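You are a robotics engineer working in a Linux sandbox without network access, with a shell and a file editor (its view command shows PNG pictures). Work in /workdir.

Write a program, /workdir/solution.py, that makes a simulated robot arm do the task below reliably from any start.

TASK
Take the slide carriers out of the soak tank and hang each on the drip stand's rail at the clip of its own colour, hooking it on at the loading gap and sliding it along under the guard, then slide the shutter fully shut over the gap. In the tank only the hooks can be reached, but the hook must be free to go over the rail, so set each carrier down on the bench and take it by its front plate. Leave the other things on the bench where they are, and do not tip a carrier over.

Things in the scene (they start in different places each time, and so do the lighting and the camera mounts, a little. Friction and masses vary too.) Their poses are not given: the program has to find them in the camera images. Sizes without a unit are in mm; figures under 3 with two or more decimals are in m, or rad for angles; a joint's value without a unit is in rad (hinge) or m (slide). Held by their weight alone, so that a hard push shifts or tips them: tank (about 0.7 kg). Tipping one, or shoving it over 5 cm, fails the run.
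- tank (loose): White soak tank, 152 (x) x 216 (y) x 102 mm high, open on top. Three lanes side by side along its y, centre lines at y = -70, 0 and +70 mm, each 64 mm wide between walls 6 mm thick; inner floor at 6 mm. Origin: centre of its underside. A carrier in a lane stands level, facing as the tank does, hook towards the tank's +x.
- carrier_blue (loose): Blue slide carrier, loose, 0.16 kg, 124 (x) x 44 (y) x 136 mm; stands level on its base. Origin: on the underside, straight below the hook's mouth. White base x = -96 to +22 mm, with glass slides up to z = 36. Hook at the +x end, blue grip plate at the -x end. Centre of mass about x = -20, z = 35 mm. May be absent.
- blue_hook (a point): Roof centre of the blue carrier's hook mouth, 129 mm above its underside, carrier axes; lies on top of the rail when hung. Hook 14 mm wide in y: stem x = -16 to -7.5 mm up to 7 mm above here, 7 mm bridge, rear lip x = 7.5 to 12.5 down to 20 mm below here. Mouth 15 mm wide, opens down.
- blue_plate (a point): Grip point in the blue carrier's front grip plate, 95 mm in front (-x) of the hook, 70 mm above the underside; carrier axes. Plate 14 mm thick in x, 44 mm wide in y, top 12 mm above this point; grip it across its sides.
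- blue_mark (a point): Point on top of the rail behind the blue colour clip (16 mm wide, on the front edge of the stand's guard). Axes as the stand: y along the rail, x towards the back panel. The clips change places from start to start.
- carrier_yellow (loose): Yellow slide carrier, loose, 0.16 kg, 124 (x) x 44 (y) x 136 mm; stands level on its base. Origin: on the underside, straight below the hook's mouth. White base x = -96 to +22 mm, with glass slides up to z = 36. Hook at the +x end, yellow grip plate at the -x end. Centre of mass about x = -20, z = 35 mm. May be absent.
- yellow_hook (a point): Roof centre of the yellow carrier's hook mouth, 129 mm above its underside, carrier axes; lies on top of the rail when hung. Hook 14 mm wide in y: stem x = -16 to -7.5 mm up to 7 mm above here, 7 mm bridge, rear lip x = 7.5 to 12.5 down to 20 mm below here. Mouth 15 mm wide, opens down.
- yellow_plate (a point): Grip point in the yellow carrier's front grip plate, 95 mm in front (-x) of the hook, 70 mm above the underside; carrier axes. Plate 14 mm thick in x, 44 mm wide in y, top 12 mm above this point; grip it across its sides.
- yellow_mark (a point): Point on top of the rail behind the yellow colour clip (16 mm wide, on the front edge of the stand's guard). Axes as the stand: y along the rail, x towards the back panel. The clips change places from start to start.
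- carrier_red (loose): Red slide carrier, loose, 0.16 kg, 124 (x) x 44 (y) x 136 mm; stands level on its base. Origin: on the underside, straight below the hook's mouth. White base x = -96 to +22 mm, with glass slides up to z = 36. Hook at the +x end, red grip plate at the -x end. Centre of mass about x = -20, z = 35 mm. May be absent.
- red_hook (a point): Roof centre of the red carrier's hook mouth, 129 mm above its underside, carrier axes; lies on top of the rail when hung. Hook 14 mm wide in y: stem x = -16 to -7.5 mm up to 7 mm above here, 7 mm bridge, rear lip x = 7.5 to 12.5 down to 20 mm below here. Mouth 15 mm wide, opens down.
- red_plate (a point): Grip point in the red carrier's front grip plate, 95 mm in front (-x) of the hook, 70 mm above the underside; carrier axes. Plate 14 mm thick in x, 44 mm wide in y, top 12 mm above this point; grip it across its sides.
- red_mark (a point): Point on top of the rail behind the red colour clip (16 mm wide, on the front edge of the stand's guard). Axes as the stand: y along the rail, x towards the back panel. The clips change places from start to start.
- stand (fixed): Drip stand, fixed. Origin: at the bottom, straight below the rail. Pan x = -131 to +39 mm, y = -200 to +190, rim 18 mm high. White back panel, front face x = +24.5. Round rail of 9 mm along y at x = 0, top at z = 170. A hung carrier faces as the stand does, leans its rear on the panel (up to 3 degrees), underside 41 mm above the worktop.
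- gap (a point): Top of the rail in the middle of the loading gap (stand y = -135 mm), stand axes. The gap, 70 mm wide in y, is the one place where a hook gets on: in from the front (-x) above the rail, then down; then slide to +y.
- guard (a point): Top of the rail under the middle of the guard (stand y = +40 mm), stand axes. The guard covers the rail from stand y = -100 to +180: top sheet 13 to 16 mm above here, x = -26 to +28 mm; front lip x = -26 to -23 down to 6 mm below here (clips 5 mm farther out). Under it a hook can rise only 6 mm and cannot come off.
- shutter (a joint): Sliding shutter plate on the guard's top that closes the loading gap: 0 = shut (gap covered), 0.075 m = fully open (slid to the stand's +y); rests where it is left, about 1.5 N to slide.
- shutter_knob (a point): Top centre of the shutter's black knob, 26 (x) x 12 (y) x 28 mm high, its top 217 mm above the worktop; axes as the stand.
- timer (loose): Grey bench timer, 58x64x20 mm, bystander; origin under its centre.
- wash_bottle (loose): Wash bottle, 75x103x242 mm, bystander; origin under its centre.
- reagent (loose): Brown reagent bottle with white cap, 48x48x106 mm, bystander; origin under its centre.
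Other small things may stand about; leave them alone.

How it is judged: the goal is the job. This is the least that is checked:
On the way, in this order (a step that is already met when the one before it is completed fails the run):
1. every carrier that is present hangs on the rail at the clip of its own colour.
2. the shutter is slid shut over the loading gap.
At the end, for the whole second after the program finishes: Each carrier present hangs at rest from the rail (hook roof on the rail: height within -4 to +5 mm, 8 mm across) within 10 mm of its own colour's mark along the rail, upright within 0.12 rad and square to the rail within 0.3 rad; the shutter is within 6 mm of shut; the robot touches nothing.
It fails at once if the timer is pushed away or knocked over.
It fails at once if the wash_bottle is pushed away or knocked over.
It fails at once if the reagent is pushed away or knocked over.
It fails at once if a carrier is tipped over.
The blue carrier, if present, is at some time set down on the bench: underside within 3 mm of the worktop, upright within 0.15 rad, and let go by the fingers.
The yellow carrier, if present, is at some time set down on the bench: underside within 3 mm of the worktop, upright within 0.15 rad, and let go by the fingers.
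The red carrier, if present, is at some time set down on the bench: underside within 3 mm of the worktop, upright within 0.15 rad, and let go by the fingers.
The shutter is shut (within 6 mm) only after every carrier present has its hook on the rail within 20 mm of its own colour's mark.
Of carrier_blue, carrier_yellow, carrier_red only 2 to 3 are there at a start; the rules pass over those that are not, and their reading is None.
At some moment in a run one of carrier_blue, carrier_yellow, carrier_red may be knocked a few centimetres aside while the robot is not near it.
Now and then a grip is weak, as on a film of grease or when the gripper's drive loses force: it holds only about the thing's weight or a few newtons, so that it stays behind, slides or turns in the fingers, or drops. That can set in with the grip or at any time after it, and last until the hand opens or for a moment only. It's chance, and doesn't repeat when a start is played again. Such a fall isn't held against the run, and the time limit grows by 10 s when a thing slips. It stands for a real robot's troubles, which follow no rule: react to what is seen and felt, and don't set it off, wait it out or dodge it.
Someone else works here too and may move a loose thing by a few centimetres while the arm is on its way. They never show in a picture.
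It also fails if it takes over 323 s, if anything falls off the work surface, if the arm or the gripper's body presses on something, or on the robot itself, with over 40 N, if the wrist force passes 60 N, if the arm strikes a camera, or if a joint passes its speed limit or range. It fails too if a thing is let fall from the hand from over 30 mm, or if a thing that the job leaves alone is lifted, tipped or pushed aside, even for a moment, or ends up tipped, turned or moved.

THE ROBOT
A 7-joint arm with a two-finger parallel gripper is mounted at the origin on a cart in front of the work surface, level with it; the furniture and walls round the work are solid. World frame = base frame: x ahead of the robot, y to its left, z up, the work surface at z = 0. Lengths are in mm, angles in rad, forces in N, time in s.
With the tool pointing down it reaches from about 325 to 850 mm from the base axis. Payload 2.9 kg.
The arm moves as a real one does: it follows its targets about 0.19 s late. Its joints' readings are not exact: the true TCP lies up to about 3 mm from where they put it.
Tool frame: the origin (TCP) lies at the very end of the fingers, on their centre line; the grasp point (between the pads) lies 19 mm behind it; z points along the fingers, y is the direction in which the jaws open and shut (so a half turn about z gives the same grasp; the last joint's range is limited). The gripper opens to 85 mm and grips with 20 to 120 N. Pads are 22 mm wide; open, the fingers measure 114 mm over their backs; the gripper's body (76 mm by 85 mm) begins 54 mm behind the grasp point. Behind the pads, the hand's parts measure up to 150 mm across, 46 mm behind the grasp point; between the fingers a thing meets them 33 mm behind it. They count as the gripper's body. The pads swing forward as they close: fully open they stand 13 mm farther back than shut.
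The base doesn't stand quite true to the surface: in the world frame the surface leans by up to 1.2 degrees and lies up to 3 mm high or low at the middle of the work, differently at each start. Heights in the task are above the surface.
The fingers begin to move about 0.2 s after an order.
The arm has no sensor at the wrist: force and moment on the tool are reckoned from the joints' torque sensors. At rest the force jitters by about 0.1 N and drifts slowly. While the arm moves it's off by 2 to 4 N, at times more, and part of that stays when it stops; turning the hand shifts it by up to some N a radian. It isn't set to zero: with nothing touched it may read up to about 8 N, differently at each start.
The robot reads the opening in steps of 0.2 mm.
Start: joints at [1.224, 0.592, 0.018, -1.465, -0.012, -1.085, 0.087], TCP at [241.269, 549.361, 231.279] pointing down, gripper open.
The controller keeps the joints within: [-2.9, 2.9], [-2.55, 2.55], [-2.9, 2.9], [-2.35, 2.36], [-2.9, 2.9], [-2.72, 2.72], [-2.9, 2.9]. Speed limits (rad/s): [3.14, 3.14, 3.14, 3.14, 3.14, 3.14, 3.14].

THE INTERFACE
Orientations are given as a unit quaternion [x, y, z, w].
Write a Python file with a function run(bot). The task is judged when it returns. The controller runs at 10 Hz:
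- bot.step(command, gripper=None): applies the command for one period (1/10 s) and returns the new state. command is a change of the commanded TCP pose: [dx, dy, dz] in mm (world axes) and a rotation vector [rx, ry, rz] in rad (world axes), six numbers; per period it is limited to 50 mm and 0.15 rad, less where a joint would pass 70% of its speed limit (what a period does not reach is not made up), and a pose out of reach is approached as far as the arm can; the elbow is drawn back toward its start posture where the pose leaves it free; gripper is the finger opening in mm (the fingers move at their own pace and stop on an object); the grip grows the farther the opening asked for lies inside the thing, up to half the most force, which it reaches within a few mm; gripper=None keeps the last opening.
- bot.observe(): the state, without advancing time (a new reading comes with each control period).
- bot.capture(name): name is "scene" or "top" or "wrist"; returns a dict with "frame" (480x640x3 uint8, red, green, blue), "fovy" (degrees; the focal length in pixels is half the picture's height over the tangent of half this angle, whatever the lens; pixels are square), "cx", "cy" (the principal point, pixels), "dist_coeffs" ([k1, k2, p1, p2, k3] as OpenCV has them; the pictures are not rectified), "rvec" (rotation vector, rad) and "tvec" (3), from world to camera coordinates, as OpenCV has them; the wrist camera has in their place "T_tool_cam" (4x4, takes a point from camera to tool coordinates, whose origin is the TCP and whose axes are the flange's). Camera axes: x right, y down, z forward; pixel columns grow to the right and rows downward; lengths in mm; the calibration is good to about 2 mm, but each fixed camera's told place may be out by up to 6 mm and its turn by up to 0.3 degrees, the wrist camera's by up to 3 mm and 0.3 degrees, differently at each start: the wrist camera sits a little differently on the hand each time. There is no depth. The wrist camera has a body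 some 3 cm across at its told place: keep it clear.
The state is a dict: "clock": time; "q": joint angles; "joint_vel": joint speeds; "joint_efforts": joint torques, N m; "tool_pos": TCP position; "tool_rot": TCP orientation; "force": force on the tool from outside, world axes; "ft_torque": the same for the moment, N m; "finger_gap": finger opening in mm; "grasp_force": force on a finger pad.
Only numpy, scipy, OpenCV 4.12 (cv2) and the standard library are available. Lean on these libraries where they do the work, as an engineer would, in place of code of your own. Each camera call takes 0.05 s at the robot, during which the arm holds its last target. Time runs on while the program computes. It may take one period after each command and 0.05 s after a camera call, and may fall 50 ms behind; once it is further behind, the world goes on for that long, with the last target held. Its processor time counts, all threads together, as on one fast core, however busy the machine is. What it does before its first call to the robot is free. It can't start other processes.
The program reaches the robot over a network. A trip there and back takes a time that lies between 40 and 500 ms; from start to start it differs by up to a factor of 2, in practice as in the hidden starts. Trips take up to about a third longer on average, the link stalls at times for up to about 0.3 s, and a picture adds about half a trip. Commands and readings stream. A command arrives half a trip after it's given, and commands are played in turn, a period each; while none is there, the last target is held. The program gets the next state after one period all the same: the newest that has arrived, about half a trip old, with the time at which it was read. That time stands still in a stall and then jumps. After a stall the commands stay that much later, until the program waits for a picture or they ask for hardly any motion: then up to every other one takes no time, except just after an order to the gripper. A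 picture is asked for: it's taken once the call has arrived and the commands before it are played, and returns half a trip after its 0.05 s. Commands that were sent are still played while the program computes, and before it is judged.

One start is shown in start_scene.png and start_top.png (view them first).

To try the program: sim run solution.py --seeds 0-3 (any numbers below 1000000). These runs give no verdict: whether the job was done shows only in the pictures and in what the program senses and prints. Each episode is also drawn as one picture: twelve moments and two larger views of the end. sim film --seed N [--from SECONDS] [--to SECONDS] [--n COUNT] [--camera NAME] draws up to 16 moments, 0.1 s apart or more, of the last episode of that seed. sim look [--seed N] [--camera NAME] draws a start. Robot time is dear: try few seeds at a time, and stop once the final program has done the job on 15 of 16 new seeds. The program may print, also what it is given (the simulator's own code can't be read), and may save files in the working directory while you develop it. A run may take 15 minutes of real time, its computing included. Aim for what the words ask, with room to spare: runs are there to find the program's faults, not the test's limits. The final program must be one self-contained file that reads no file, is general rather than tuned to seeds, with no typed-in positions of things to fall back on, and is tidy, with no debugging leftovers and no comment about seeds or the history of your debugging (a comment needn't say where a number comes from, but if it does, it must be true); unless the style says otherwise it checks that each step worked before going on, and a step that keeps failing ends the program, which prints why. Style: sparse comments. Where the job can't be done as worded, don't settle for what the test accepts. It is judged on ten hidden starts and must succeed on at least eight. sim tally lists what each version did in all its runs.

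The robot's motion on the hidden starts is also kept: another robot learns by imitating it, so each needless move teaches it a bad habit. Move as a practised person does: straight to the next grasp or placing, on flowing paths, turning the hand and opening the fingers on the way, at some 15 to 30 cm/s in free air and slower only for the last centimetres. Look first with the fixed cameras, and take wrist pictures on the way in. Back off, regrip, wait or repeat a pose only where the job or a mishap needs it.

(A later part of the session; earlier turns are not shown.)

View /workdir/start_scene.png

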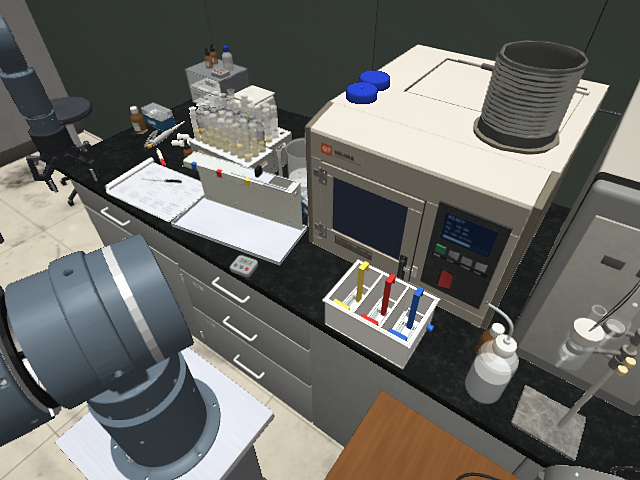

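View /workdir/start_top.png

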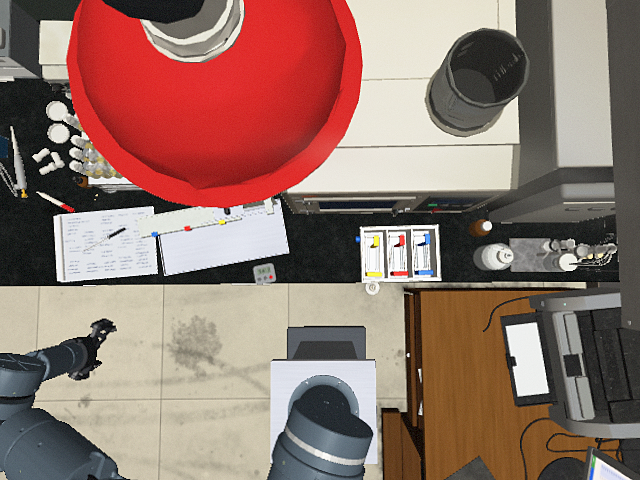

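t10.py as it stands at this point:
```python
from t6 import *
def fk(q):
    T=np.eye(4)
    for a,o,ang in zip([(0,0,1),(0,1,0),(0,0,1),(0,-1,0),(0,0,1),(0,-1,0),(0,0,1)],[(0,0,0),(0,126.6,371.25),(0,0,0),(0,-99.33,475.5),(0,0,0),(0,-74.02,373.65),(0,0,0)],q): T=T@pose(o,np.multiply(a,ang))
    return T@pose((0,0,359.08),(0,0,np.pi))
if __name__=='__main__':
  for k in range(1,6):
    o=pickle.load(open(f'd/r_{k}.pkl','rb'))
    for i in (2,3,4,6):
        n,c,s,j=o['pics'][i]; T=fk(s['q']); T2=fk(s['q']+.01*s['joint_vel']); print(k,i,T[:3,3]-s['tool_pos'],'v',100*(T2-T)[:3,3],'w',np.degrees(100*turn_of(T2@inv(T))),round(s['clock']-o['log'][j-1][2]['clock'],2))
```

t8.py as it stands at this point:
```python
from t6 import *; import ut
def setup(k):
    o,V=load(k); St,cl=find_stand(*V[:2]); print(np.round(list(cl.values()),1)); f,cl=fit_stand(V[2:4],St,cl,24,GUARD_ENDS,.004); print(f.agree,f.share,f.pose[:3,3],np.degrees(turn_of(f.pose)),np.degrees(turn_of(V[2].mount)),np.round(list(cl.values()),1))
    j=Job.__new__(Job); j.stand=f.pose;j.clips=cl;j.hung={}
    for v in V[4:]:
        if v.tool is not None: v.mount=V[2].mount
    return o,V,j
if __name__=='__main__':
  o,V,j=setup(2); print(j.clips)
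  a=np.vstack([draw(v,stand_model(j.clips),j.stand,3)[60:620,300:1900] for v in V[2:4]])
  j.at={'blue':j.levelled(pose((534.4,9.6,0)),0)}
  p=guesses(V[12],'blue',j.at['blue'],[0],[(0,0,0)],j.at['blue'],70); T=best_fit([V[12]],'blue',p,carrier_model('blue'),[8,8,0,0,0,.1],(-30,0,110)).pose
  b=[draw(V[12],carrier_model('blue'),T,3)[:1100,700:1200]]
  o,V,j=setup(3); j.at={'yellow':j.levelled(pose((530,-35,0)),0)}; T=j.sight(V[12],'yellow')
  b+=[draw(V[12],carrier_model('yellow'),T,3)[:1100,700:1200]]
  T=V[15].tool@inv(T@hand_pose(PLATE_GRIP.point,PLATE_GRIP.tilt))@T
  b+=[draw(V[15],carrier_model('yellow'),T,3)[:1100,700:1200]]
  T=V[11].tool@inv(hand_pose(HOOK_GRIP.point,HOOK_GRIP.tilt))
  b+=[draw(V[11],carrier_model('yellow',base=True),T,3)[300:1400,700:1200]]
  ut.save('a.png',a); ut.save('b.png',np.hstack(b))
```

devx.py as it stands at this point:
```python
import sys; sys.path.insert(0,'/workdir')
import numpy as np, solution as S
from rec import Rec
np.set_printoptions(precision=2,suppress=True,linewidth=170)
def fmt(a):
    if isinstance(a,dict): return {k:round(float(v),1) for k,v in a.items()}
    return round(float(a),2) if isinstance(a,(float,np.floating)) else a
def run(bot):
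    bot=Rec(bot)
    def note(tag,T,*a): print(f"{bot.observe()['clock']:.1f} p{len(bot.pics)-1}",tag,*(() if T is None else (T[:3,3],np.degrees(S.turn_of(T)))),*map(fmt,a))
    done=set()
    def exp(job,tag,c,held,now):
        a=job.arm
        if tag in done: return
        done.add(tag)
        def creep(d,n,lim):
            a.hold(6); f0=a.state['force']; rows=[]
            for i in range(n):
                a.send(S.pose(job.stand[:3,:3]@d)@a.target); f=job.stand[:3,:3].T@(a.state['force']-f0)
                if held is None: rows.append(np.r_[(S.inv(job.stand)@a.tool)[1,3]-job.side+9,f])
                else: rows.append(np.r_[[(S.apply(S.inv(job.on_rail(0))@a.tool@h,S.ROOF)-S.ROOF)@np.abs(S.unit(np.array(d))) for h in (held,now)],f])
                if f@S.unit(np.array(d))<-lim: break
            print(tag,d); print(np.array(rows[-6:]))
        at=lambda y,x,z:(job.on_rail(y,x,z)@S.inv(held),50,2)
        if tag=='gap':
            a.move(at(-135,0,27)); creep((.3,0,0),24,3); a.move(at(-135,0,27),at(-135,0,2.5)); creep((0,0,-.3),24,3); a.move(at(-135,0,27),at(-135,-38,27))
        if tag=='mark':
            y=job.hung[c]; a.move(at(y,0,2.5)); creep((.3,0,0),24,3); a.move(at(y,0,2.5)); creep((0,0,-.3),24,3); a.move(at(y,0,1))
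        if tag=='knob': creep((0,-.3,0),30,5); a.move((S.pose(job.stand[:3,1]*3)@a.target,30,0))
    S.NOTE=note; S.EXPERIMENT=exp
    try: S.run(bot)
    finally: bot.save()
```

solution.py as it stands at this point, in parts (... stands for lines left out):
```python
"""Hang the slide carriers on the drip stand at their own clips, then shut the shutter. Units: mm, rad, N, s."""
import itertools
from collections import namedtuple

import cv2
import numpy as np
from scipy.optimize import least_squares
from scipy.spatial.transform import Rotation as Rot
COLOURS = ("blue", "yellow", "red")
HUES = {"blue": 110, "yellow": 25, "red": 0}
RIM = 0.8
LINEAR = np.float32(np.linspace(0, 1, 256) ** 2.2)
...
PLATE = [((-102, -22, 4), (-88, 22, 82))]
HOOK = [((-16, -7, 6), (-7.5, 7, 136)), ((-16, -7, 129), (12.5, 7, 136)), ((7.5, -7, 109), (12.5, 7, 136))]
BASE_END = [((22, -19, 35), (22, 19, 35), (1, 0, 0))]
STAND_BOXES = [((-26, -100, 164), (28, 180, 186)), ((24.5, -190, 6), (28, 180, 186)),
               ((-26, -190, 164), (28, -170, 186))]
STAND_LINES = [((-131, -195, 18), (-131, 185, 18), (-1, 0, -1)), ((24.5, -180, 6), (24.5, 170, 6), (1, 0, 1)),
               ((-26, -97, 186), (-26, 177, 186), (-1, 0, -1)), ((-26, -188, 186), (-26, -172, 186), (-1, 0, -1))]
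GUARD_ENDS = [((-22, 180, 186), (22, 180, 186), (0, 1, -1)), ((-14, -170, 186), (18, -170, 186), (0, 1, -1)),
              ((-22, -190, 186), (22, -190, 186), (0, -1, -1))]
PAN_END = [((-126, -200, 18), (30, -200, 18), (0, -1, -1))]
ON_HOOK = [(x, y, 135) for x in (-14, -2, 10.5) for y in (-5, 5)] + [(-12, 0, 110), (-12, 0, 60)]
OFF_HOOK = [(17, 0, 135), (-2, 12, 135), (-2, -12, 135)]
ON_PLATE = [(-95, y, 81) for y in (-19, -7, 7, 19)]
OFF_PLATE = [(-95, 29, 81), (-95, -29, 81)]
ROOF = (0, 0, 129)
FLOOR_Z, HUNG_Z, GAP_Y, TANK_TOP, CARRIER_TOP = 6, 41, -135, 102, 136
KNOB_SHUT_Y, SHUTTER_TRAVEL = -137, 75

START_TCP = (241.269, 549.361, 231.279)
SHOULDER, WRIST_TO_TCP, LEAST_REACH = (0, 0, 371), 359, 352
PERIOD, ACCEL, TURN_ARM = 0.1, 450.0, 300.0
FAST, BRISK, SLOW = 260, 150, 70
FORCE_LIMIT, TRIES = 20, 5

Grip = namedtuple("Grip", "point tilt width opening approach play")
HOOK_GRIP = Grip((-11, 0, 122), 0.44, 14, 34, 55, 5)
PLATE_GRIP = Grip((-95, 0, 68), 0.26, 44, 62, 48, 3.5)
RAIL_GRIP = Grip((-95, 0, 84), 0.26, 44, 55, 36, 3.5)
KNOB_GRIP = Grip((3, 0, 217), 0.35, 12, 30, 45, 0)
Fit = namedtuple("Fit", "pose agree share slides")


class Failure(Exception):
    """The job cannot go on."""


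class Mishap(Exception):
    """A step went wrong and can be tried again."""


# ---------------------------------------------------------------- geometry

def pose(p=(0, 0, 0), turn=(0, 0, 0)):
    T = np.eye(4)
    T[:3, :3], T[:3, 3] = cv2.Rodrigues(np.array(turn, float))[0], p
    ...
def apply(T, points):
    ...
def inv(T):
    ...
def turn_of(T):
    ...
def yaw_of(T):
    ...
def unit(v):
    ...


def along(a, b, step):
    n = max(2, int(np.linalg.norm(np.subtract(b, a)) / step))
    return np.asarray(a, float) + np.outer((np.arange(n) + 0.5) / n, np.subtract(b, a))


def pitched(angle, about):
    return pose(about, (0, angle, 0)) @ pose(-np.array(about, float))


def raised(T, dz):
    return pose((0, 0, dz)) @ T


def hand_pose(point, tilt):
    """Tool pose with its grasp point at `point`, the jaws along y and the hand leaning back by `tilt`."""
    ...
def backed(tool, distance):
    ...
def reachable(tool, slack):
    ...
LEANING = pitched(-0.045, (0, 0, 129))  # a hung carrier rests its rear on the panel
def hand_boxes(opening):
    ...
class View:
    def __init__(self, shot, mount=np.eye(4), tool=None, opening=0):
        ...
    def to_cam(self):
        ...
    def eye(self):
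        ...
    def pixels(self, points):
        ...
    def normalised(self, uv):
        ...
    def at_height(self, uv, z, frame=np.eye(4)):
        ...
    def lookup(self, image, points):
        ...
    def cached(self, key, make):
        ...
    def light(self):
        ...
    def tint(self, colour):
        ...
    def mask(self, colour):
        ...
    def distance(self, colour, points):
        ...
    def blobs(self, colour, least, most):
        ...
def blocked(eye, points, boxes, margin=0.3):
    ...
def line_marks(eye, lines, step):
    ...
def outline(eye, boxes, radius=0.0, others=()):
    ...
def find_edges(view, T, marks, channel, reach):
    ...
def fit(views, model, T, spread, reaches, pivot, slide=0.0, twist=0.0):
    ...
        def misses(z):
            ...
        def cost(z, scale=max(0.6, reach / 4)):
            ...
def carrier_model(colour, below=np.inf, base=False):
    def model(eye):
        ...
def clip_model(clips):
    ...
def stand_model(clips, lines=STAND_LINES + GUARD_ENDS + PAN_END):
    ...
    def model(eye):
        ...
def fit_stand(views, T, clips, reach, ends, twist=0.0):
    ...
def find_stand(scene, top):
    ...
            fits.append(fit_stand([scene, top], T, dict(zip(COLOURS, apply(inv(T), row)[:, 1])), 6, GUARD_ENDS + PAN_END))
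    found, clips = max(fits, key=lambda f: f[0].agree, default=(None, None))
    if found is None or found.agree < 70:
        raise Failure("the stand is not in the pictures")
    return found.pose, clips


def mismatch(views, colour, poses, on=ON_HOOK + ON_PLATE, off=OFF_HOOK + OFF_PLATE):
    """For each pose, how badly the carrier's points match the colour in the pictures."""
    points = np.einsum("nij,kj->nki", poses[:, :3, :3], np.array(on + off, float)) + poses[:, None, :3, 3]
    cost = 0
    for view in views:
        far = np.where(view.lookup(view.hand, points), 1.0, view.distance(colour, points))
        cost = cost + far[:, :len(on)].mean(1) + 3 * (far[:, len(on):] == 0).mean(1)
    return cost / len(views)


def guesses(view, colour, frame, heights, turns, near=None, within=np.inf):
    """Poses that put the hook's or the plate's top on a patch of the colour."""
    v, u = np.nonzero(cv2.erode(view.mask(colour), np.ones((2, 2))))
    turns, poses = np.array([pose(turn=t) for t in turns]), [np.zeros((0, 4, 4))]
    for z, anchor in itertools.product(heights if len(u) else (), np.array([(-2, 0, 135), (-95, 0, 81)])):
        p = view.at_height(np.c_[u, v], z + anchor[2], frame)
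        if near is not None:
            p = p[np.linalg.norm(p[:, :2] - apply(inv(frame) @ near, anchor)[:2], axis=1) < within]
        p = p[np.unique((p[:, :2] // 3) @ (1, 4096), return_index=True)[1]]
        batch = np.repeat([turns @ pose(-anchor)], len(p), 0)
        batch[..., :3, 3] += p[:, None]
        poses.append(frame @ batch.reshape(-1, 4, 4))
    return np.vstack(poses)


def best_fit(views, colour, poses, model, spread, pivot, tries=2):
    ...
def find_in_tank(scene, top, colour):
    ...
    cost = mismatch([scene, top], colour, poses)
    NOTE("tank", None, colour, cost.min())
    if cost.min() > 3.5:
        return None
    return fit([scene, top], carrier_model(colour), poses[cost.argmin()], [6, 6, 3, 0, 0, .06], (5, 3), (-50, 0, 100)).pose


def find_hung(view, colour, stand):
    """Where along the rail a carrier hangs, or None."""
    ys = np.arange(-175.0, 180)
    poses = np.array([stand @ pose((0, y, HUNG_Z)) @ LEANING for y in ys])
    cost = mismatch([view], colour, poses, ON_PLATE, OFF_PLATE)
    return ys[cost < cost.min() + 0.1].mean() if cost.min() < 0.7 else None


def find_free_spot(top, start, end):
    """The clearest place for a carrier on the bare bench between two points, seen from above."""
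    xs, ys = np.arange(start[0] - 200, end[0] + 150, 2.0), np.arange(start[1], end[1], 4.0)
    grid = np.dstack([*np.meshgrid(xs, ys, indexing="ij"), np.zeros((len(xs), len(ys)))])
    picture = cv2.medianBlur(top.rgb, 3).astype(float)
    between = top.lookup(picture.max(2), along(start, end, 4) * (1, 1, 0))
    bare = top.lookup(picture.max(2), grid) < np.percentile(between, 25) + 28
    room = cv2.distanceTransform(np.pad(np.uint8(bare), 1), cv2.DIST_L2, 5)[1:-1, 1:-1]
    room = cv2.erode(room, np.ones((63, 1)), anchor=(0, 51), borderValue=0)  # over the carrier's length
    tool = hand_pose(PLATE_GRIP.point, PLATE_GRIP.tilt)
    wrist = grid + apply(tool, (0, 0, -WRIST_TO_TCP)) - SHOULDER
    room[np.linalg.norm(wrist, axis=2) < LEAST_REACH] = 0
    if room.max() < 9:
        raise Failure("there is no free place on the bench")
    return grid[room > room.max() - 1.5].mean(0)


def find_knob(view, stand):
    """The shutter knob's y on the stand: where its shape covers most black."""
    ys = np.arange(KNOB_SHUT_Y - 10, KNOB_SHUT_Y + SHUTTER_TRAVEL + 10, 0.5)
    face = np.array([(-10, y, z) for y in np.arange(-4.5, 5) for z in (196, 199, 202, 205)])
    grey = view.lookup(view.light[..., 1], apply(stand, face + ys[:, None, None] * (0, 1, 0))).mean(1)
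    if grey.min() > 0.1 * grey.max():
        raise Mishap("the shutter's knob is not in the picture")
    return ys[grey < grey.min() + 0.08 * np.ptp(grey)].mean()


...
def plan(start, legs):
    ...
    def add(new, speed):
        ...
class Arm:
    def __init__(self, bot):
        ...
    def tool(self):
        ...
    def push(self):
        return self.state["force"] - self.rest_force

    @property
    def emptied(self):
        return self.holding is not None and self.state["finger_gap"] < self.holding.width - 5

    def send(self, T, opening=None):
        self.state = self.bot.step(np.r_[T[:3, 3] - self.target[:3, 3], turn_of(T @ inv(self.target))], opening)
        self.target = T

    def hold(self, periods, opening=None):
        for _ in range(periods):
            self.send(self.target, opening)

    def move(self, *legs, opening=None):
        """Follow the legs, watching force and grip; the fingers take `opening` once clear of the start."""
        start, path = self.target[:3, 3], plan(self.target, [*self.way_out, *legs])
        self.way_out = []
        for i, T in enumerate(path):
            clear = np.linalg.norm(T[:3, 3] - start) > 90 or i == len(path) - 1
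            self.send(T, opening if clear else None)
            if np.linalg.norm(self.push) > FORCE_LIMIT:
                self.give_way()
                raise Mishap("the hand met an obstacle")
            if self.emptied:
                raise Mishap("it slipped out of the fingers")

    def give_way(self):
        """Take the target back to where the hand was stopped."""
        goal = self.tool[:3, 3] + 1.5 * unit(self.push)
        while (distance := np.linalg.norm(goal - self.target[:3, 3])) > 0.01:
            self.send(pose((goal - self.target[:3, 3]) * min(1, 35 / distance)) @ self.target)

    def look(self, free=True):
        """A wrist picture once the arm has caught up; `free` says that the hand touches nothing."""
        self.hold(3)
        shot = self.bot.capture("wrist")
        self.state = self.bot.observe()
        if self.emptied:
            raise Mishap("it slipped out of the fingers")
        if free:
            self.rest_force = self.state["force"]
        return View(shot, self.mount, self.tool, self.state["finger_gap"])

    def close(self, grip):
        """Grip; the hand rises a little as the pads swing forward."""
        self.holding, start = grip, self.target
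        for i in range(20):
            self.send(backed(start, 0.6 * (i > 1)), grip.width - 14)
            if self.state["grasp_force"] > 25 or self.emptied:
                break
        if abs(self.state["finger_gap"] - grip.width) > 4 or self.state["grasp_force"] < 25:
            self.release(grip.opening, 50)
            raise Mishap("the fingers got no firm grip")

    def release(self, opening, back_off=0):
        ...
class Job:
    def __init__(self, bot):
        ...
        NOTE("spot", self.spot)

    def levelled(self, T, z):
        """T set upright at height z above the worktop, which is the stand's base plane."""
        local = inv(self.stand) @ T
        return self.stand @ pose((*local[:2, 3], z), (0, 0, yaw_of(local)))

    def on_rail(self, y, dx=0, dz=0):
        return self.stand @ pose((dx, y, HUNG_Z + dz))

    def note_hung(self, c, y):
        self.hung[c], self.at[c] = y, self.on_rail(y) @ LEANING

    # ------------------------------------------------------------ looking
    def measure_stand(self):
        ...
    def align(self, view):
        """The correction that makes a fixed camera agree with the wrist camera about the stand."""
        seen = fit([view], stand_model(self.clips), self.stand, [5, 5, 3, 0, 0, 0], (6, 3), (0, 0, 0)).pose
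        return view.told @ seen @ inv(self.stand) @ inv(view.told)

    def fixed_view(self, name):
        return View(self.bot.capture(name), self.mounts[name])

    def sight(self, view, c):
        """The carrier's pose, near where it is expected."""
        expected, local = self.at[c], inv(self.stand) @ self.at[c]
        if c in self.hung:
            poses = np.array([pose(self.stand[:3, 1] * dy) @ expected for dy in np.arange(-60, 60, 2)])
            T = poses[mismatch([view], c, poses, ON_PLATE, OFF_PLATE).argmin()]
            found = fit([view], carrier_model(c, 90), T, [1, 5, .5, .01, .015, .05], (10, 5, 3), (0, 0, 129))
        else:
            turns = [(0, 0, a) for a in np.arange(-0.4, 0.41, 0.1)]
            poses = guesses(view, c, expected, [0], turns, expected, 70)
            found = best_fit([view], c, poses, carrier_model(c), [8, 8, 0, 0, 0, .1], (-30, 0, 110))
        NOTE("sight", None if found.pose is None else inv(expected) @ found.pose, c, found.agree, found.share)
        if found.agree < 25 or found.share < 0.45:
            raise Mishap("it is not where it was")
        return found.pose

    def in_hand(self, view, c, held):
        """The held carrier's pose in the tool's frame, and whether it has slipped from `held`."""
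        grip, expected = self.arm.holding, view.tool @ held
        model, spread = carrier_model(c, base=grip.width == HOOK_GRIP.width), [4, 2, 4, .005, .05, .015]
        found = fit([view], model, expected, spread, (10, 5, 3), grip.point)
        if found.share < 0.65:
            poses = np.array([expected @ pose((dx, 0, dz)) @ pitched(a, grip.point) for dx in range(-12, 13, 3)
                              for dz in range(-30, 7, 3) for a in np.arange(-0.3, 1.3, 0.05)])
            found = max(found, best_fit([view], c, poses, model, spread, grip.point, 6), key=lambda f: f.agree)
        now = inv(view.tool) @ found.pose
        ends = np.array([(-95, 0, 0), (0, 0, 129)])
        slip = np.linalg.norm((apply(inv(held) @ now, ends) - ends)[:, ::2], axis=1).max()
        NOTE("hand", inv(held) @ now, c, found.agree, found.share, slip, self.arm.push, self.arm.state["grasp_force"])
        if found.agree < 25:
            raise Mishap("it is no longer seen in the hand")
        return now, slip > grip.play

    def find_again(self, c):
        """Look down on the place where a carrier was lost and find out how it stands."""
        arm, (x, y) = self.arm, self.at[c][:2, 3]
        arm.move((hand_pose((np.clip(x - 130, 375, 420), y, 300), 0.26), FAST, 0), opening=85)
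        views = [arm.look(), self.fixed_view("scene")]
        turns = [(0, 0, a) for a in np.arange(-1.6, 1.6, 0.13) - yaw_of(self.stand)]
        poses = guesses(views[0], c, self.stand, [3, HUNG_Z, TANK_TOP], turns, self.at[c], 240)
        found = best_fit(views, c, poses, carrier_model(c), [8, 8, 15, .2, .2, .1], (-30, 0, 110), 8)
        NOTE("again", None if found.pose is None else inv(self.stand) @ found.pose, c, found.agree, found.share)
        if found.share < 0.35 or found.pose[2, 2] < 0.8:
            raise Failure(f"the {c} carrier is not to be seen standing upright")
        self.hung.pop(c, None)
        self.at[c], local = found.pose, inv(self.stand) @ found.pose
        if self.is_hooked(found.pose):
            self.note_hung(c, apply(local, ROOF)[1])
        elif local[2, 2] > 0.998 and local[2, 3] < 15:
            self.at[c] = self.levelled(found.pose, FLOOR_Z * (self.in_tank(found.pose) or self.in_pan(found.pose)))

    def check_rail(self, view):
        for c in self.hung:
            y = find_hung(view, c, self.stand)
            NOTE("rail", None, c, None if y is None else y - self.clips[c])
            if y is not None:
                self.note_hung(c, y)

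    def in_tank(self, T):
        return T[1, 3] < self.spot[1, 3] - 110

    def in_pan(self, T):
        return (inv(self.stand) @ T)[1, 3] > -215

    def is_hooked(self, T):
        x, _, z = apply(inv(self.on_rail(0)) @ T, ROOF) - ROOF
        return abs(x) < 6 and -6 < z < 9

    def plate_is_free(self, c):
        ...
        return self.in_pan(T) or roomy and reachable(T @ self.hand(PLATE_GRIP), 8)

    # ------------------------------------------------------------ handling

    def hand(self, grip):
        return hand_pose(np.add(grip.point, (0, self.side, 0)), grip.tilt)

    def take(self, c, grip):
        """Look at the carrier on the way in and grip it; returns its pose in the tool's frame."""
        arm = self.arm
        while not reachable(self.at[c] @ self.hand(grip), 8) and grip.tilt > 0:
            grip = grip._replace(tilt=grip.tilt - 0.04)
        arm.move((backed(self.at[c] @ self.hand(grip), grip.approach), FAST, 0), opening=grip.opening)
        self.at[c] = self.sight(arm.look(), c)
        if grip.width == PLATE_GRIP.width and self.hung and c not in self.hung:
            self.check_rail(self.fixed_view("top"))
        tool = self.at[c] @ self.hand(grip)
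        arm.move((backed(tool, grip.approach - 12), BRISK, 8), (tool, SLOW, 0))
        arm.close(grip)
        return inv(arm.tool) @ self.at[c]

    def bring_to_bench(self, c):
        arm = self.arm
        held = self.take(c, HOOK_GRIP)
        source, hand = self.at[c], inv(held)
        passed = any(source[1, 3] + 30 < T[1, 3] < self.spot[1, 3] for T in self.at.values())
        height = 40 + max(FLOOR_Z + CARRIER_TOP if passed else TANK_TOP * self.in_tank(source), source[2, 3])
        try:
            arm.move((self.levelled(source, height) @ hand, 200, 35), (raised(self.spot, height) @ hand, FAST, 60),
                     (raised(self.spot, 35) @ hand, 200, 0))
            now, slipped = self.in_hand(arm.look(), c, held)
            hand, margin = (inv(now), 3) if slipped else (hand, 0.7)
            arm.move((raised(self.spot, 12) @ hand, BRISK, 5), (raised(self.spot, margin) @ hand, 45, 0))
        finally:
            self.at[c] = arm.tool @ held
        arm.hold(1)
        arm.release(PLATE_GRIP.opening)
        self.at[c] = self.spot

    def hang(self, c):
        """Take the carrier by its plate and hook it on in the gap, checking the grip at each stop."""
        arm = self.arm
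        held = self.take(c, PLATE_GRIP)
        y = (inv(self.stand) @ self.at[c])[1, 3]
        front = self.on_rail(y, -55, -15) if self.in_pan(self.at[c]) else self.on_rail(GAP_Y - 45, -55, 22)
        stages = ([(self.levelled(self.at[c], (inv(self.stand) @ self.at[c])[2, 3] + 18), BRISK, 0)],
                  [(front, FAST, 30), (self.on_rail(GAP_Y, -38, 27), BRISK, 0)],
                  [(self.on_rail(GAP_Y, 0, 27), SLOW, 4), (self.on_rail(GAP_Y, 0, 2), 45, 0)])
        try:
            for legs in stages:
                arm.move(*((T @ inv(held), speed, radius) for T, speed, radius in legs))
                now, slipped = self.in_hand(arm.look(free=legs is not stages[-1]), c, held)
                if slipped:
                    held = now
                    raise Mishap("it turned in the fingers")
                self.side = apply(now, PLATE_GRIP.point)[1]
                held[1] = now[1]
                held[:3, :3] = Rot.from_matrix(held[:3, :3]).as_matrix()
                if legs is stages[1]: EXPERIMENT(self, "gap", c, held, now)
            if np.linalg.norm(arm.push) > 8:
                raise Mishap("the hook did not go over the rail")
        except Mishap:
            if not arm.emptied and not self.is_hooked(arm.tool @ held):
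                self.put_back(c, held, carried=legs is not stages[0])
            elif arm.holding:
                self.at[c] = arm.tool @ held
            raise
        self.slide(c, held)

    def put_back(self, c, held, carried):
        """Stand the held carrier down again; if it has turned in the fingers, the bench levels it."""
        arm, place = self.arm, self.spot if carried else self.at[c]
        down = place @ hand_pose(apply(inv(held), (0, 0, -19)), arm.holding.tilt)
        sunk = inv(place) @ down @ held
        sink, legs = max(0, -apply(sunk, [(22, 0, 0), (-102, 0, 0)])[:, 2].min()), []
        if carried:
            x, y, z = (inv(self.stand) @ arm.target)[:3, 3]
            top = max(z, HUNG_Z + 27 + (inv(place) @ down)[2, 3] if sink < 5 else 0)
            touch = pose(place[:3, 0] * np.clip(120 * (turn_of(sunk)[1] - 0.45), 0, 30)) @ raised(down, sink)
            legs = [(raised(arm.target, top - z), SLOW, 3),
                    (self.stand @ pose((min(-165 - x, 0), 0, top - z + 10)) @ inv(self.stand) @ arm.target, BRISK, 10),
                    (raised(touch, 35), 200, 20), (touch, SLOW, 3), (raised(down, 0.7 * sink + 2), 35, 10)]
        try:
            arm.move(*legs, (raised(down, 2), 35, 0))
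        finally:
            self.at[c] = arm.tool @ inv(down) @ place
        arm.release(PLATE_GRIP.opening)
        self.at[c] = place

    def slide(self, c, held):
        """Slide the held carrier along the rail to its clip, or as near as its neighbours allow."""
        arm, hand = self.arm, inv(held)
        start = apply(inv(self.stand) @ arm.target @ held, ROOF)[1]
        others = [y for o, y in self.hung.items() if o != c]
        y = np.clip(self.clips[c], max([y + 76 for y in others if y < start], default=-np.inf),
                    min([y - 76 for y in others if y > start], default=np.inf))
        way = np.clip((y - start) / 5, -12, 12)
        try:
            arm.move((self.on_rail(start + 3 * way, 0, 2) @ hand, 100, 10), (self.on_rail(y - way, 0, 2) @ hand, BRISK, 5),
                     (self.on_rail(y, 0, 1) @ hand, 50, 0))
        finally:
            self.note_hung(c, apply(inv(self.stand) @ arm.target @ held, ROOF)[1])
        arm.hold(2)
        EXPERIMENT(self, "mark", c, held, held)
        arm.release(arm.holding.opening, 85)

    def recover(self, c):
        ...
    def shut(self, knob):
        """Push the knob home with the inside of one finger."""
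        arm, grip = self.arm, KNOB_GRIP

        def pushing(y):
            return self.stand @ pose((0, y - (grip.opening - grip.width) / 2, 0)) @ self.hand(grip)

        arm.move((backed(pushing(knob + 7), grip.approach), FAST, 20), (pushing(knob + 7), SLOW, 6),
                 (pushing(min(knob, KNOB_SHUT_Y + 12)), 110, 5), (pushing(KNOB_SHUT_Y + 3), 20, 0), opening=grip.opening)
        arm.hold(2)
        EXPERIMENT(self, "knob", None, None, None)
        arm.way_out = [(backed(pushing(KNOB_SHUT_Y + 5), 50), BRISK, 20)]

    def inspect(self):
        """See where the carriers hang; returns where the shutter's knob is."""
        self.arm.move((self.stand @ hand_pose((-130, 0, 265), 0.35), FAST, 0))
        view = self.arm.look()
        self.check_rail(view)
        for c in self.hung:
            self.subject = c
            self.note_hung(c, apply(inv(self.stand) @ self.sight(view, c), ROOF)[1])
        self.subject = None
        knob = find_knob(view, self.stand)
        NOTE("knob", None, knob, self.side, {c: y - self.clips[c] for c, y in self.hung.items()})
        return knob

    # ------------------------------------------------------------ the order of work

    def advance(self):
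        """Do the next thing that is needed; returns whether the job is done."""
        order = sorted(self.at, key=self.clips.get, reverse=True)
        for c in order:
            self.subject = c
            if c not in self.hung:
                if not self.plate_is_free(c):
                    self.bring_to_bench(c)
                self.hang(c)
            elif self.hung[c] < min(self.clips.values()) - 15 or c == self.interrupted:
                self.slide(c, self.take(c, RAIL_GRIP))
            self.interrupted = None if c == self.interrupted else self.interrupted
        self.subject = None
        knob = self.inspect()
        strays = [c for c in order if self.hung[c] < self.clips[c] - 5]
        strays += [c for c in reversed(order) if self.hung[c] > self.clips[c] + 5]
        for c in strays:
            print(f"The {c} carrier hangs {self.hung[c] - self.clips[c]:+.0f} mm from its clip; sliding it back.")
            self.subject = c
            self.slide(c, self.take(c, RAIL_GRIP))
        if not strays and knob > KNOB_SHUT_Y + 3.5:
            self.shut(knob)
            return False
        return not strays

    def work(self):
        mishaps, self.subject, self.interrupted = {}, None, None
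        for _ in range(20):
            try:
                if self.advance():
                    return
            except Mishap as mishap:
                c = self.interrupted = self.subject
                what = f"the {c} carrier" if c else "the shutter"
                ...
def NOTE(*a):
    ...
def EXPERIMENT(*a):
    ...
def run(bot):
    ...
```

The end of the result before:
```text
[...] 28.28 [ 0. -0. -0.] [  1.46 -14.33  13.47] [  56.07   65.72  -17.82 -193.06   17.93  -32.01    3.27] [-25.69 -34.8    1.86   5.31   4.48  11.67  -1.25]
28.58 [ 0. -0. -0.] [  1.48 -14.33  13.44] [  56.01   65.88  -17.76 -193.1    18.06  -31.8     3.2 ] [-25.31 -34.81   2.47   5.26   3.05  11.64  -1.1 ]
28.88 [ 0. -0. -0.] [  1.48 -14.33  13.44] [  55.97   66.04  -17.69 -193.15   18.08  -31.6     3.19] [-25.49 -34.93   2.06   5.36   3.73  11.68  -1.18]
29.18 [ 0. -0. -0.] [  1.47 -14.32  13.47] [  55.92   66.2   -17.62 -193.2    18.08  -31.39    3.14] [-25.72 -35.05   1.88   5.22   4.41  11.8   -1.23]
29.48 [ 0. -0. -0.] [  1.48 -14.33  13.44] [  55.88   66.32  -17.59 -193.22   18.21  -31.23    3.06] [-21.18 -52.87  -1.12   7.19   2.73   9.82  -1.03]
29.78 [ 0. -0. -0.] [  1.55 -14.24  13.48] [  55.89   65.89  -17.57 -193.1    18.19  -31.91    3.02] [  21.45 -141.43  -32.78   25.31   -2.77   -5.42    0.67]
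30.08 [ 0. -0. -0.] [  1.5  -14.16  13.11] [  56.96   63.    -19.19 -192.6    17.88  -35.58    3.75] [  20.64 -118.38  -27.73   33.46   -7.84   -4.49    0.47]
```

```bash
cd /workdir; cat > probe3.py <<'E'
import sys; sys.path.insert(0,'/workdir')
from solution import *
from t10 import fk
def run(bot):
    j=Job(bot); a=j.arm
    for y in (-30,-90,-20,-90,-30):
        T0=a.target; T1=j.stand@hand_pose((-165,y,270),.44)
        for u in np.linspace(0,1,7)[1:]: a.send(pose((T1-T0)[:3,3]*u)@T0)
        c0=a.state['clock']; shot=bot.capture('wrist'); a.state=bot.observe(); s=a.state
        v=View(shot,a.mount,a.tool,85); f=fit([v],stand_model(j.clips),j.stand,[2,8,2,0,0,0],(16,6,3),(0,0,186))
        vel=100*(fk(s['q']+.01*s['joint_vel'])-fk(s['q']))[:3,3]; d=(f.pose-j.stand)[:3,3]
        print(round(s['clock']-c0,2),vel.round(1),d.round(2),'lag',round(d@vel/(vel@vel),3),round(f.share,2)); a.hold(5)
E
sim run probe3.py --seeds 5-6
```

```text
seed 5: ran (13.62 s, 0.38 s of it while the program computed)
  peaks (forces smoothed over 0.04 s; joint_speed as a share of its limit): {'wrist_N': 1.49, 'joint_speed': 0.2}
  printed:
    0.23 [-26.1  78.1   3.8] [-2.74  8.77  0.74] lag 0.112 0.97
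    0.22 [ 29.2 -82.5   3.1] [  2.85 -10.    -0.09] lag 0.118 0.95
    0.2 [-29.8 112.8   1.5] [-1.3  10.57  0.7 ] lag 0.09 0.98
    0.26 [ 23.5 -96.6   0.1] [ 1.47 -5.39  0.31] lag 0.056 0.76
    0.22 [-16.   98.1   5.2] [-1.12  9.8   0.64] lag 0.099 0.97
seed 6: ran (13.93 s, 0.4 s of it while the program computed)
  peaks (forces smoothed over 0.04 s; joint_speed as a share of its limit): {'wrist_N': 2.04, 'joint_speed': 0.19}
  printed:
    0.22 [-11.   74.4 -14. ] [-1.98  7.6  -1.6 ] lag 0.104 0.97
    0.22 [  5.7 -76.   -4.5] [ 1.28 -8.91 -0.18] lag 0.118 0.95
    0.24 [-12.   96.3  -0.6] [-1.88 13.42 -0.01] lag 0.14 0.98
    0.36 [  0.9 -18.8  -3.4] [  1.98 -11.54   0.13] lag 0.596 0.77
    0.21 [-12.7  94.5   0.8] [-1.36  9.16  0.03] lag 0.097 0.98
seed 5 drawn, picture: /workdir/pics/film_10_5.png
seed 6 drawn, picture: /workdir/pics/film_10_6.png
2 run
```

```bash
cd /workdir; python3 - <<'E'
s=open('solution.py').read()
def sub(a,b,new):
    global s
    i=s.index(a); j=s.index(b,i) if b else len(s); s=s[:i]+new+s[j:]
def rep(a,b):
    global s
    assert a in s,a
    s=s.replace(a,b)
sub("ON_HOOK =","ROOF =",'''ON_HOOK = [(x, y, 135) for x in (-14, -2, 10.5) for y in (-5, 5)] + [(-12, 0, 110), (-12, 0, 60)]
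ON_PLATE = [(-95, y, 81) for y in (-19, -7, 7, 19)]
# Points just off the coloured parts, each with the direction in which it lies off.
OFF_HOOK = [((17, 0, 135), (1, 0, 0)), ((-2, 12, 135), (0, 1, 0)), ((-2, -12, 135), (0, -1, 0))]
OFF_PLATE = [((-95, 27, 81), (0, 1, 0)), ((-95, -27, 81), (0, -1, 0))]
''')
rep('''SHOULDER, WRIST_TO_TCP, LEAST_REACH = (0, 0, 371), 359, 352
''','''# Each joint's offset from the one before, and its axis; fitted to the robot's own readings.
JOINTS = [((0, 0, 0), (0, 0, 1)), ((0, 126.6, 371.3), (0, 1, 0)), ((0, 0, 0), (0, 0, 1)), ((0, -99.3, 475.5), (0, -1, 0)),
          ((0, 0, 0), (0, 0, 1)), ((0, -74, 373.7), (0, -1, 0)), ((0, 0, 0), (0, 0, 1))]
SHOULDER, WRIST_TO_TCP, LEAST_REACH = (0, 0, 371), 359, 352
PICTURE_AGE = 0.09  # by which a picture is older than the reading that comes with it
''')
rep('''    """A step went wrong and can be tried again."""
''','''    """A step went wrong and can be tried again; `lost` says that the carrier's place is no longer known."""

    def __init__(self, reason, lost=True):
        super().__init__(reason)
        self.lost = lost
''')
sub("def pitched","def raised",'''def turned(turn, about):
    return pose(about, turn) @ pose(-np.array(about, float))


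''')
rep("pitched(a, grip.point)","turned((0, a, 0), grip.point)")
sub("LEANING =","# ------",'''def flange_of(q):
    return functools.reduce(np.matmul, (pose(p, np.multiply(axis, a)) for (p, axis), a in zip(JOINTS, q)))


def hung_at(stand, y):
    """The pose of a carrier that hangs on the rail and leans on the panel."""
    return stand @ pose((0, y, HUNG_Z)) @ turned((0, -0.025, 0), ROOF)


''')
rep("import itertools","import functools\nimport itertools")
sub("def mismatch","def guesses",'''def mismatch(views, colour, poses, on=ON_HOOK + ON_PLATE, off=OFF_HOOK + OFF_PLATE):
    """For each pose, how badly the carrier's points match the colour in the pictures."""
    off, outward = np.array(off, float).swapaxes(0, 1)
    points = np.einsum("nij,kj->nki", poses[:, :3, :3], np.vstack([on, off])) + poses[:, None, :3, 3]
    cost = 0
    for view in views:
        far = np.where(view.lookup(view.hand, points), 1.0, view.distance(colour, points))
        facing = np.einsum("nij,kj,nki->nk", poses[:, :3, :3], outward, view.eye - points[:, len(on):]) > 5
        cost = cost + far[:, :len(on)].mean(1) + 3 * ((far[:, len(on):] == 0) & ~facing).mean(1)
    return cost / len(views)


''')
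sub("def find_hung","def find_free_spot",'''def find_hung(view, colour, stand):
    """Fit a carrier that hangs somewhere along the rail."""
    poses = hung_at(stand, 0) + np.arange(-170, 180)[:, None, None] * (stand @ (pose((0, 1, 0)) - np.eye(4)))
    cost = mismatch([view], colour, poses, ON_PLATE, OFF_PLATE)
    spread = [.5, 5, .7, .01, .015, .03] if view.tool is not None else [3, 5, 0, 0, 0, 0]
    start = poses[int(np.median(np.flatnonzero(cost < cost.min() + 0.05)))]
    return fit([view], carrier_model(colour, below=85), start, spread, (8, 5, 3), (22, 0, 0))


''')
sub("    def move(self","    def give_way",'''    def move(self, *legs, opening=None):
        """Follow the legs, watching force and grip; the fingers take `opening` once clear of the start."""
        start, path = self.target[:3, 3], plan(self.target, [*self.way_out, *legs])
        self.way_out = []
        for i, T in enumerate(path):
            heading = unit(T[:3, 3] - self.target[:3, 3])
            clear = np.linalg.norm(T[:3, 3] - start) > 90 or i == len(path) - 1
            self.send(T, opening if clear else None)
            if np.linalg.norm(self.push - max(0, self.push @ heading) * heading) > FORCE_LIMIT:
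                self.give_way()
                raise Mishap("the hand met an obstacle")
            if self.emptied:
                raise Mishap("it slipped out of the fingers")

''')
rep('''        return View(shot, self.mount, self.tool, self.state["finger_gap"])''','''        q, speed = np.asarray(self.state["q"]), np.asarray(self.state["joint_vel"])
        tool = flange_of(q - PICTURE_AGE * speed) @ inv(flange_of(q)) @ self.tool
        return View(shot, self.mount, tool, self.state["finger_gap"])''')
rep('''            self.release(grip.opening, 50)
            raise Mishap("the fingers got no firm grip")''','''            self.release(grip.opening)
            raise Mishap("the fingers got no firm grip", lost=False)''')
rep('''            if self.state["grasp_force"] > 25 or self.emptied:
                break
        if abs(self.state["finger_gap"] - grip.width) > 4 or self.state["grasp_force"] < 25:''','''            if self.firm or self.emptied:
                break
        if abs(self.state["finger_gap"] - grip.width) > 4 or not self.firm:''')
rep('''    def send(self''','''    @property
    def firm(self):
        return self.state["grasp_force"] > 25

    def send(self''')
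rep("self.hung[c], self.at[c] = y, self.on_rail(y) @ LEANING","self.hung[c], self.at[c] = y, hung_at(self.stand, y)")
rep("    def on_rail(self, y, dx=0, dz=0):\n        return self.stand @ pose((dx, y, HUNG_Z + dz))","    def on_rail(self, y, dx, dz):\n        return self.stand @ pose((dx, y, HUNG_Z + dz))\n\n    def hook_of(self, T):\n        \"\"\"Where a carrier's hook is: across, along and above the rail.\"\"\"\n        return apply(inv(self.on_rail(0, 0, 0)) @ T, ROOF) - ROOF")
sub("    def sight","    def in_hand",'''    def sight(self, view, c):
        """The carrier's pose, near where it is expected."""
        expected = self.at[c]
        if c in self.hung:
            found = find_hung(view, c, self.stand)
        else:
            poses = guesses(view, c, expected, [0], [(0, 0, a) for a in np.arange(-0.4, 0.41, 0.1)], expected, 70)
            found = best_fit([view], c, poses, carrier_model(c), [8, 8, 0, 0, 0, .1], (-30, 0, 110))
        NOTE("sight", None if found.pose is None else inv(expected) @ found.pose, c, found.agree, found.share)
        if found.agree < 25 or found.share < 0.5:
            raise Mishap("it is not where it was")
        return found.pose

''')
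rep('''        if found.agree < 25:
            raise Mishap("it is no longer seen in the hand")
        return now, slip > grip.play''','''        return (now, slip > grip.play) if found.agree >= 25 else (held, True)''')
rep("self.note_hung(c, apply(local, ROOF)[1])","self.note_hung(c, self.hook_of(found.pose)[1])")
sub("    def check_rail","    def in_tank",'''    def check_rail(self):
        """See from above whether the hung carriers have stayed where they were."""
        view = self.fixed_view("top")
        for c, y in self.hung.items():
            found = find_hung(view, c, self.stand)
            NOTE("rail", None, c, self.hook_of(found.pose)[1] - y, found.agree, found.share)
            if found.share > 0.4:
                self.note_hung(c, self.hook_of(found.pose)[1])

''')
rep('''        x, _, z = apply(inv(self.on_rail(0)) @ T, ROOF) - ROOF
        return abs(x) < 6 and -6 < z < 9''','''        x, _, z = self.hook_of(T)
        return abs(x) < 7 and -8 < z < 13''')
sub("    def take(self","    def bring_to_bench",'''    def reach_for(self, c, grip):
        """Look at the carrier on the way in and bring the open fingers round it."""
        arm = self.arm
        while not reachable(self.at[c] @ self.hand(grip), 8) and grip.tilt > 0:
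            grip = grip._replace(tilt=grip.tilt - 0.04)
        arm.move((backed(self.at[c] @ self.hand(grip), grip.approach), FAST, 0), opening=grip.opening)
        self.at[c] = self.sight(arm.look(), c)
        if grip.point == PLATE_GRIP.point and self.hung:
            self.check_rail()
        tool = self.at[c] @ self.hand(grip)
        arm.move((backed(tool, grip.approach - 12), BRISK, 8), (tool, SLOW, 0))
        return grip

    def take(self, c, grip):
        """Grip the carrier; returns its pose in the tool's frame."""
        self.arm.close(self.reach_for(c, grip))
        return inv(self.arm.tool) @ self.at[c]

''')
sub("    def hang(self","    def put_back",'''    def hang(self, c):
        """Take the carrier by its plate, hook it on in the gap and slide it to its clip."""
        arm = self.arm
        held, carried = self.take(c, PLATE_GRIP), False
        _, y, z = (inv(self.stand) @ self.at[c])[:3, 3]
        front = self.on_rail(y, -55, -15) if self.in_pan(self.at[c]) else self.on_rail(GAP_Y - 45, -55, 22)

        def carry(*legs, free=True):
            arm.move(*((T @ inv(held), speed, radius) for T, speed, radius in legs))
            now, slipped = self.in_hand(arm.look(free), c, held)
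            if slipped:
                return now, False
            # The jaws centre and square the plate; its height and pitch are known best from the bench.
            change, self.side = inv(held) @ now, apply(now, PLATE_GRIP.point)[1]
            centred = pose((0, apply(change, PLATE_GRIP.point)[1], 0)) @ turned((0, 0, yaw_of(change)), PLATE_GRIP.point)
            return held @ centred, arm.firm

        try:
            held, sound = carry((self.levelled(self.at[c], z + 18), BRISK, 0))
            if sound:
                carried = True
                held, sound = carry((front, FAST, 30), (self.on_rail(GAP_Y, -38, 27), BRISK, 0))
            if sound:
                EXPERIMENT(self, "gap", c, held, held)
                held, sound = carry((self.on_rail(GAP_Y, -0.3, 27), SLOW, 4), (self.on_rail(GAP_Y, -0.3, 1.7), 45, 0), free=False)
        except Mishap:
            if arm.emptied:
                self.at[c] = arm.tool @ held
                raise
            (held, _), sound = self.in_hand(arm.look(False), c, held), False
        if not self.is_hooked(arm.tool @ held):
            self.put_back(c, held, carried)
            raise Mishap("it did not stay square in the fingers", lost=False)
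        _, y, z = self.hook_of(arm.tool @ held)
        NOTE("seated", None, self.hook_of(arm.tool @ held), sound)
        self.note_hung(c, self.hook_of(arm.target @ held)[1])
        if not sound or z > 4.2 or np.linalg.norm(arm.push) > 6:
            print(f"The {c} carrier is not held square on the rail; letting it hang and pushing it along.")
            arm.release(PLATE_GRIP.width + 0.6)
        self.held = held
        self.slide(c, PLATE_GRIP)

''')
sub("    def slide(self","    def shut",'''    def slide(self, c, grip):
        """Slide the carrier between the fingers to its clip, or as near as its neighbours allow."""
        arm, start, hand = self.arm, self.hung[c], self.arm.target
        others = [y for o, y in self.hung.items() if o != c]
        end = np.clip(self.clips[c], max([y + 76 for y in others if y < start], default=-np.inf),
                      min([y - 76 for y in others if y > start], default=np.inf))
        ease = np.clip((end - start) / 5, -12, 12)
        arm.move(*((pose(self.stand[:3, 1] * (y - start)) @ hand, speed, 5)
                   for y, speed in ((start + 3 * ease, 90), (end - ease, BRISK), (end, 50))))
        self.note_hung(c, end)
        arm.hold(2)
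        EXPERIMENT(self, "mark", c, self.held, self.held)
        arm.release(grip.opening, 85)

    def nudge(self, c):
        """Push a hung carrier to its clip with the fingers just touching its plate."""
        self.reach_for(c, RAIL_GRIP)
        self.hung[c] = self.hook_of(self.at[c])[1]
        self.arm.release(RAIL_GRIP.width + 0.6)
        self.slide(c, RAIL_GRIP)

    def deliver(self, c):
        if c in self.hung:
            return self.nudge(c)
        if not self.plate_is_free(c):
            self.bring_to_bench(c)
        self.hang(c)

    def recover(self, c):
        """Let go, draw back and look for the carrier."""
        arm = self.arm
        if arm.holding and not arm.emptied and c not in self.hung and (inv(self.stand) @ self.at[c])[2, 3] > 25:
            raise Failure(f"the {c} carrier is caught in the air")
        arm.release(max(arm.state["finger_gap"] + 12, HOOK_GRIP.opening), 70)
        self.find_again(c)

''')
sub("    def inspect","def NOTE",'''    def inspect(self):
        """See where the carriers hang; returns where the shutter's knob is."""
        self.arm.move((self.stand @ hand_pose((-130, 10, 265), 0.35), FAST, 0))
        view = self.arm.look()
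        for c in list(self.hung):
            try:
                self.note_hung(c, self.hook_of(self.sight(view, c))[1])
            except Mishap:
                self.find_again(c)
        knob = find_knob(view, self.stand)
        NOTE("knob", None, knob, self.side, {c: y - self.clips[c] for c, y in self.hung.items()})
        return knob

    # ------------------------------------------------------------ the order of work

    def persist(self, c):
        for _ in range(TRIES):
            try:
                return self.deliver(c)
            except Mishap as mishap:
                print(f"Trouble with the {c} carrier: {mishap}.")
                if mishap.lost:
                    self.recover(c)
        raise Failure(f"the {c} carrier went wrong {TRIES} times")

    def work(self):
        order = sorted(self.at, key=self.clips.get, reverse=True)  # carriers cannot pass one another on the rail
        for c in order:
            self.persist(c)
        for _ in range(TRIES + 1):
            knob = self.inspect()
            off = {c: self.hung.get(c, -np.inf) - self.clips[c] for c in order}
            strays = [c for c in order if off[c] < -5.5] + [c for c in reversed(order) if off[c] > 5.5]
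            for c in strays:
                print(f"The {c} carrier is not at its clip; putting that right.")
                self.persist(c)
            if not strays:
                if knob < KNOB_SHUT_Y + 3.5:
                    return
                self.shut(knob)
        raise Failure("the shutter does not shut" if not strays else "the carriers do not stay at their clips")


''')
rep('''        arm.move((backed(pushing(knob + 7), grip.approach), FAST, 20), (pushing(knob + 7), SLOW, 6),
                 (pushing(min(knob, KNOB_SHUT_Y + 12)), 110, 5), (pushing(KNOB_SHUT_Y + 3), 20, 0), opening=grip.opening)
        arm.hold(2)
        EXPERIMENT(self, "knob", None, None, None)
        arm.way_out = [(backed(pushing(KNOB_SHUT_Y + 5), 50), BRISK, 20)]
''','''        try:
            arm.move((backed(pushing(knob + 8), grip.approach), FAST, 20), (pushing(knob + 8), SLOW, 6),
                     (pushing(min(knob, KNOB_SHUT_Y + 12)), 110, 5), (pushing(KNOB_SHUT_Y + 3), 20, 0), opening=grip.opening)
            arm.hold(2)
            EXPERIMENT(self, "knob", None, None, None)
        except Mishap as mishap:
            print(f"Trouble with the shutter: {mishap}.")
        arm.way_out = [(backed(pose(3 * self.stand[:3, 1]) @ arm.target, 50), BRISK, 20)]
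''')
rep('raise Mishap("the shutter\'s knob','raise Failure("the shutter\'s knob')
open('solution.py','w').write(s)
d=open('devx.py').read().replace("job.on_rail(0)","job.on_rail(0,0,0)").replace("a.move(at(y,0,1))","a.move(at(y,-.3,1.7))")
d=d.replace("creep((.3,0,0),24,3); a.move(at(-135,0,27),at(-135,0,2.5))","creep((.3,0,0),24,2); a.move(at(-135,-1,27)); a.hold(6); a.move(at(-135,-.3,2.5))").replace("creep((.3,0,0),24,3); a.move(at(y,0,2.5))","creep((.3,0,0),24,2); a.move(at(y,-1,2.5))")
open('devx.py','w').write(d)
E
cat > t11.py <<'E'
from t8 import *
for k,idx in ((4,(13,20,28,31,32)),(5,(13,23,27,30)),(3,(13,17))):
    o,V,j=setup(k); m=j.align(V[1])
    for i in idx:
        if V[i].tool is None: V[i].mount=m
        for c in COLOURS:
            t=time.process_time();f=find_hung(V[i],c,j.stand); print(k,i,c,j.hook_of(f.pose)-(0,j.clips[c],0),np.degrees(turn_of(inv(j.stand)@f.pose)),f.agree,round(f.share,2),round(time.process_time()-t,3))
E
python3 t11.py
```

```text
[144.6  40.8 -55.2]
824 0.9809523809523809 [583.72 321.88   2.02] [ 0.33 -1.03  5.89] [ 0.03 -0.05  0.31] [144.3  41.2 -54.3]
4 13 blue [-1.1  -1.17 -0.03] [ 0.   -1.43 -0.  ] 14 0.64 0.044
4 13 yellow [ -0.   -37.23  -0.  ] [ 0.   -1.43 -0.  ] 0 0.0 0.024
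4 13 red [-0.   58.26 -0.  ] [ 0.   -1.43 -0.  ] 0 0.0 0.015
4 20 blue [-0.67 -1.02 -0.02] [ 0.   -1.43 -0.  ] 13 0.59 0.052
4 20 yellow [-0.7  -0.82 -0.02] [ 0.   -1.43 -0.  ] 17 0.77 0.047
4 20 red [-0.   58.26 -0.  ] [ 0.   -1.43 -0.  ] 0 0.0 0.015
4 28 blue [1.64 2.02 0.09] [ 0.19 -0.56 -0.44] 69 0.83 0.062
4 28 yellow [1.   2.26 0.02] [ 0.18 -1.11 -0.1 ] 56 0.85 0.035
4 28 red [ 1.27 -1.98  0.04] [-0.05 -1.12  0.11] 57 0.88 0.018
4 31 blue [0.72 0.55 0.14] [ 0.07 -0.68  0.12] 81 0.74 0.027
4 31 yellow [0.48 0.78 0.4 ] [ 0.12 -0.72 -0.03] 112 0.85 0.02
4 31 red [  0.   -35.74  -0.  ] [ 0.   -1.43 -0.  ] 0 0.0 0.008
4 32 blue [0.93 0.91 0.03] [ 0.2  -0.92 -0.36] 73 0.88 0.022
4 32 yellow [1.71 0.52 0.37] [ 0.01 -0.53  0.17] 61 0.9 0.018
4 32 red [ 1.59 -3.69  0.11] [-0.16 -0.9   0.  ] 54 0.81 0.018
[144.9  44.  -50. ]
804 0.95260663507109 [573.7  320.19  -0.31] [-0.18  0.72 13.53] [0.02 0.07 0.13] [142.2  42.  -51.1]
5 13 blue [-0.34  0.31 -0.01] [-0.   -1.43  0.  ] 16 0.73 0.041
5 13 yellow [ -0.   -38.02   0.  ] [-0.   -1.43  0.  ] 0 0.0 0.015
5 13 red [-0.   55.11  0.  ] [-0.   -1.43  0.  ] 0 0.0 0.022
5 23 blue [-0.23  0.26 -0.01] [-0.   -1.43  0.  ] 17 0.77 0.041
5 23 yellow [-0.67 -0.69 -0.02] [-0.   -1.43  0.  ] 20 0.91 0.038
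5 23 red [-0.   55.11  0.  ] [-0.   -1.43  0.  ] 0 0.0 0.023
5 27 blue [ 2.7  -0.11  0.32] [ 0.37 -0.39 -0.6 ] 65 0.78 0.052
5 27 yellow [ 2.61 -1.11  0.34] [ 0.27 -0.55  0.2 ] 52 0.78 0.042
5 27 red [ 1.48 -2.91  0.12] [-0.05 -1.11 -0.01] 59 0.89 0.019
5 30 blue [ 0.66  0.37 -0.24] [ 0.2  -0.91  0.19] 86 0.79 0.026
5 30 yellow [ 1.67 -1.8   0.32] [ 0.47 -0.22 -0.69] 109 0.82 0.019
5 30 red [ -0.16 -41.33   0.02] [-0.   -1.43  0.58] 0 0.0 0.015
[ 42.6 -51.1 151.9]
814 0.961038961038961 [558.17 304.86   2.91] [ 0.77 -0.27 16.37] [0.02 0.25 0.43] [ 39.5 -52.9 139.6]
3 13 blue [ 0.52 -2.65  0.01] [ 0.   -1.43  0.  ] 16 0.8 0.04
3 13 yellow [ 0.   56.86 -0.  ] [ 0.   -1.43  0.  ] 0 0.0 0.023
3 13 red [   0.   -135.57   -0.  ] [ 0.   -1.43  0.  ] 0 0.0 0.015
3 17 blue [ 2.41 -3.21  0.4 ] [-0.04 -0.57 -0.02] 61 0.92 0.053
3 17 yellow [ 1.32 -2.4   0.36] [ 0.11 -0.88 -0.09] 65 0.98 0.049
3 17 red [   0.   -135.57   -0.  ] [ 0.   -1.43  0.  ] 0 0.0 0.024
```

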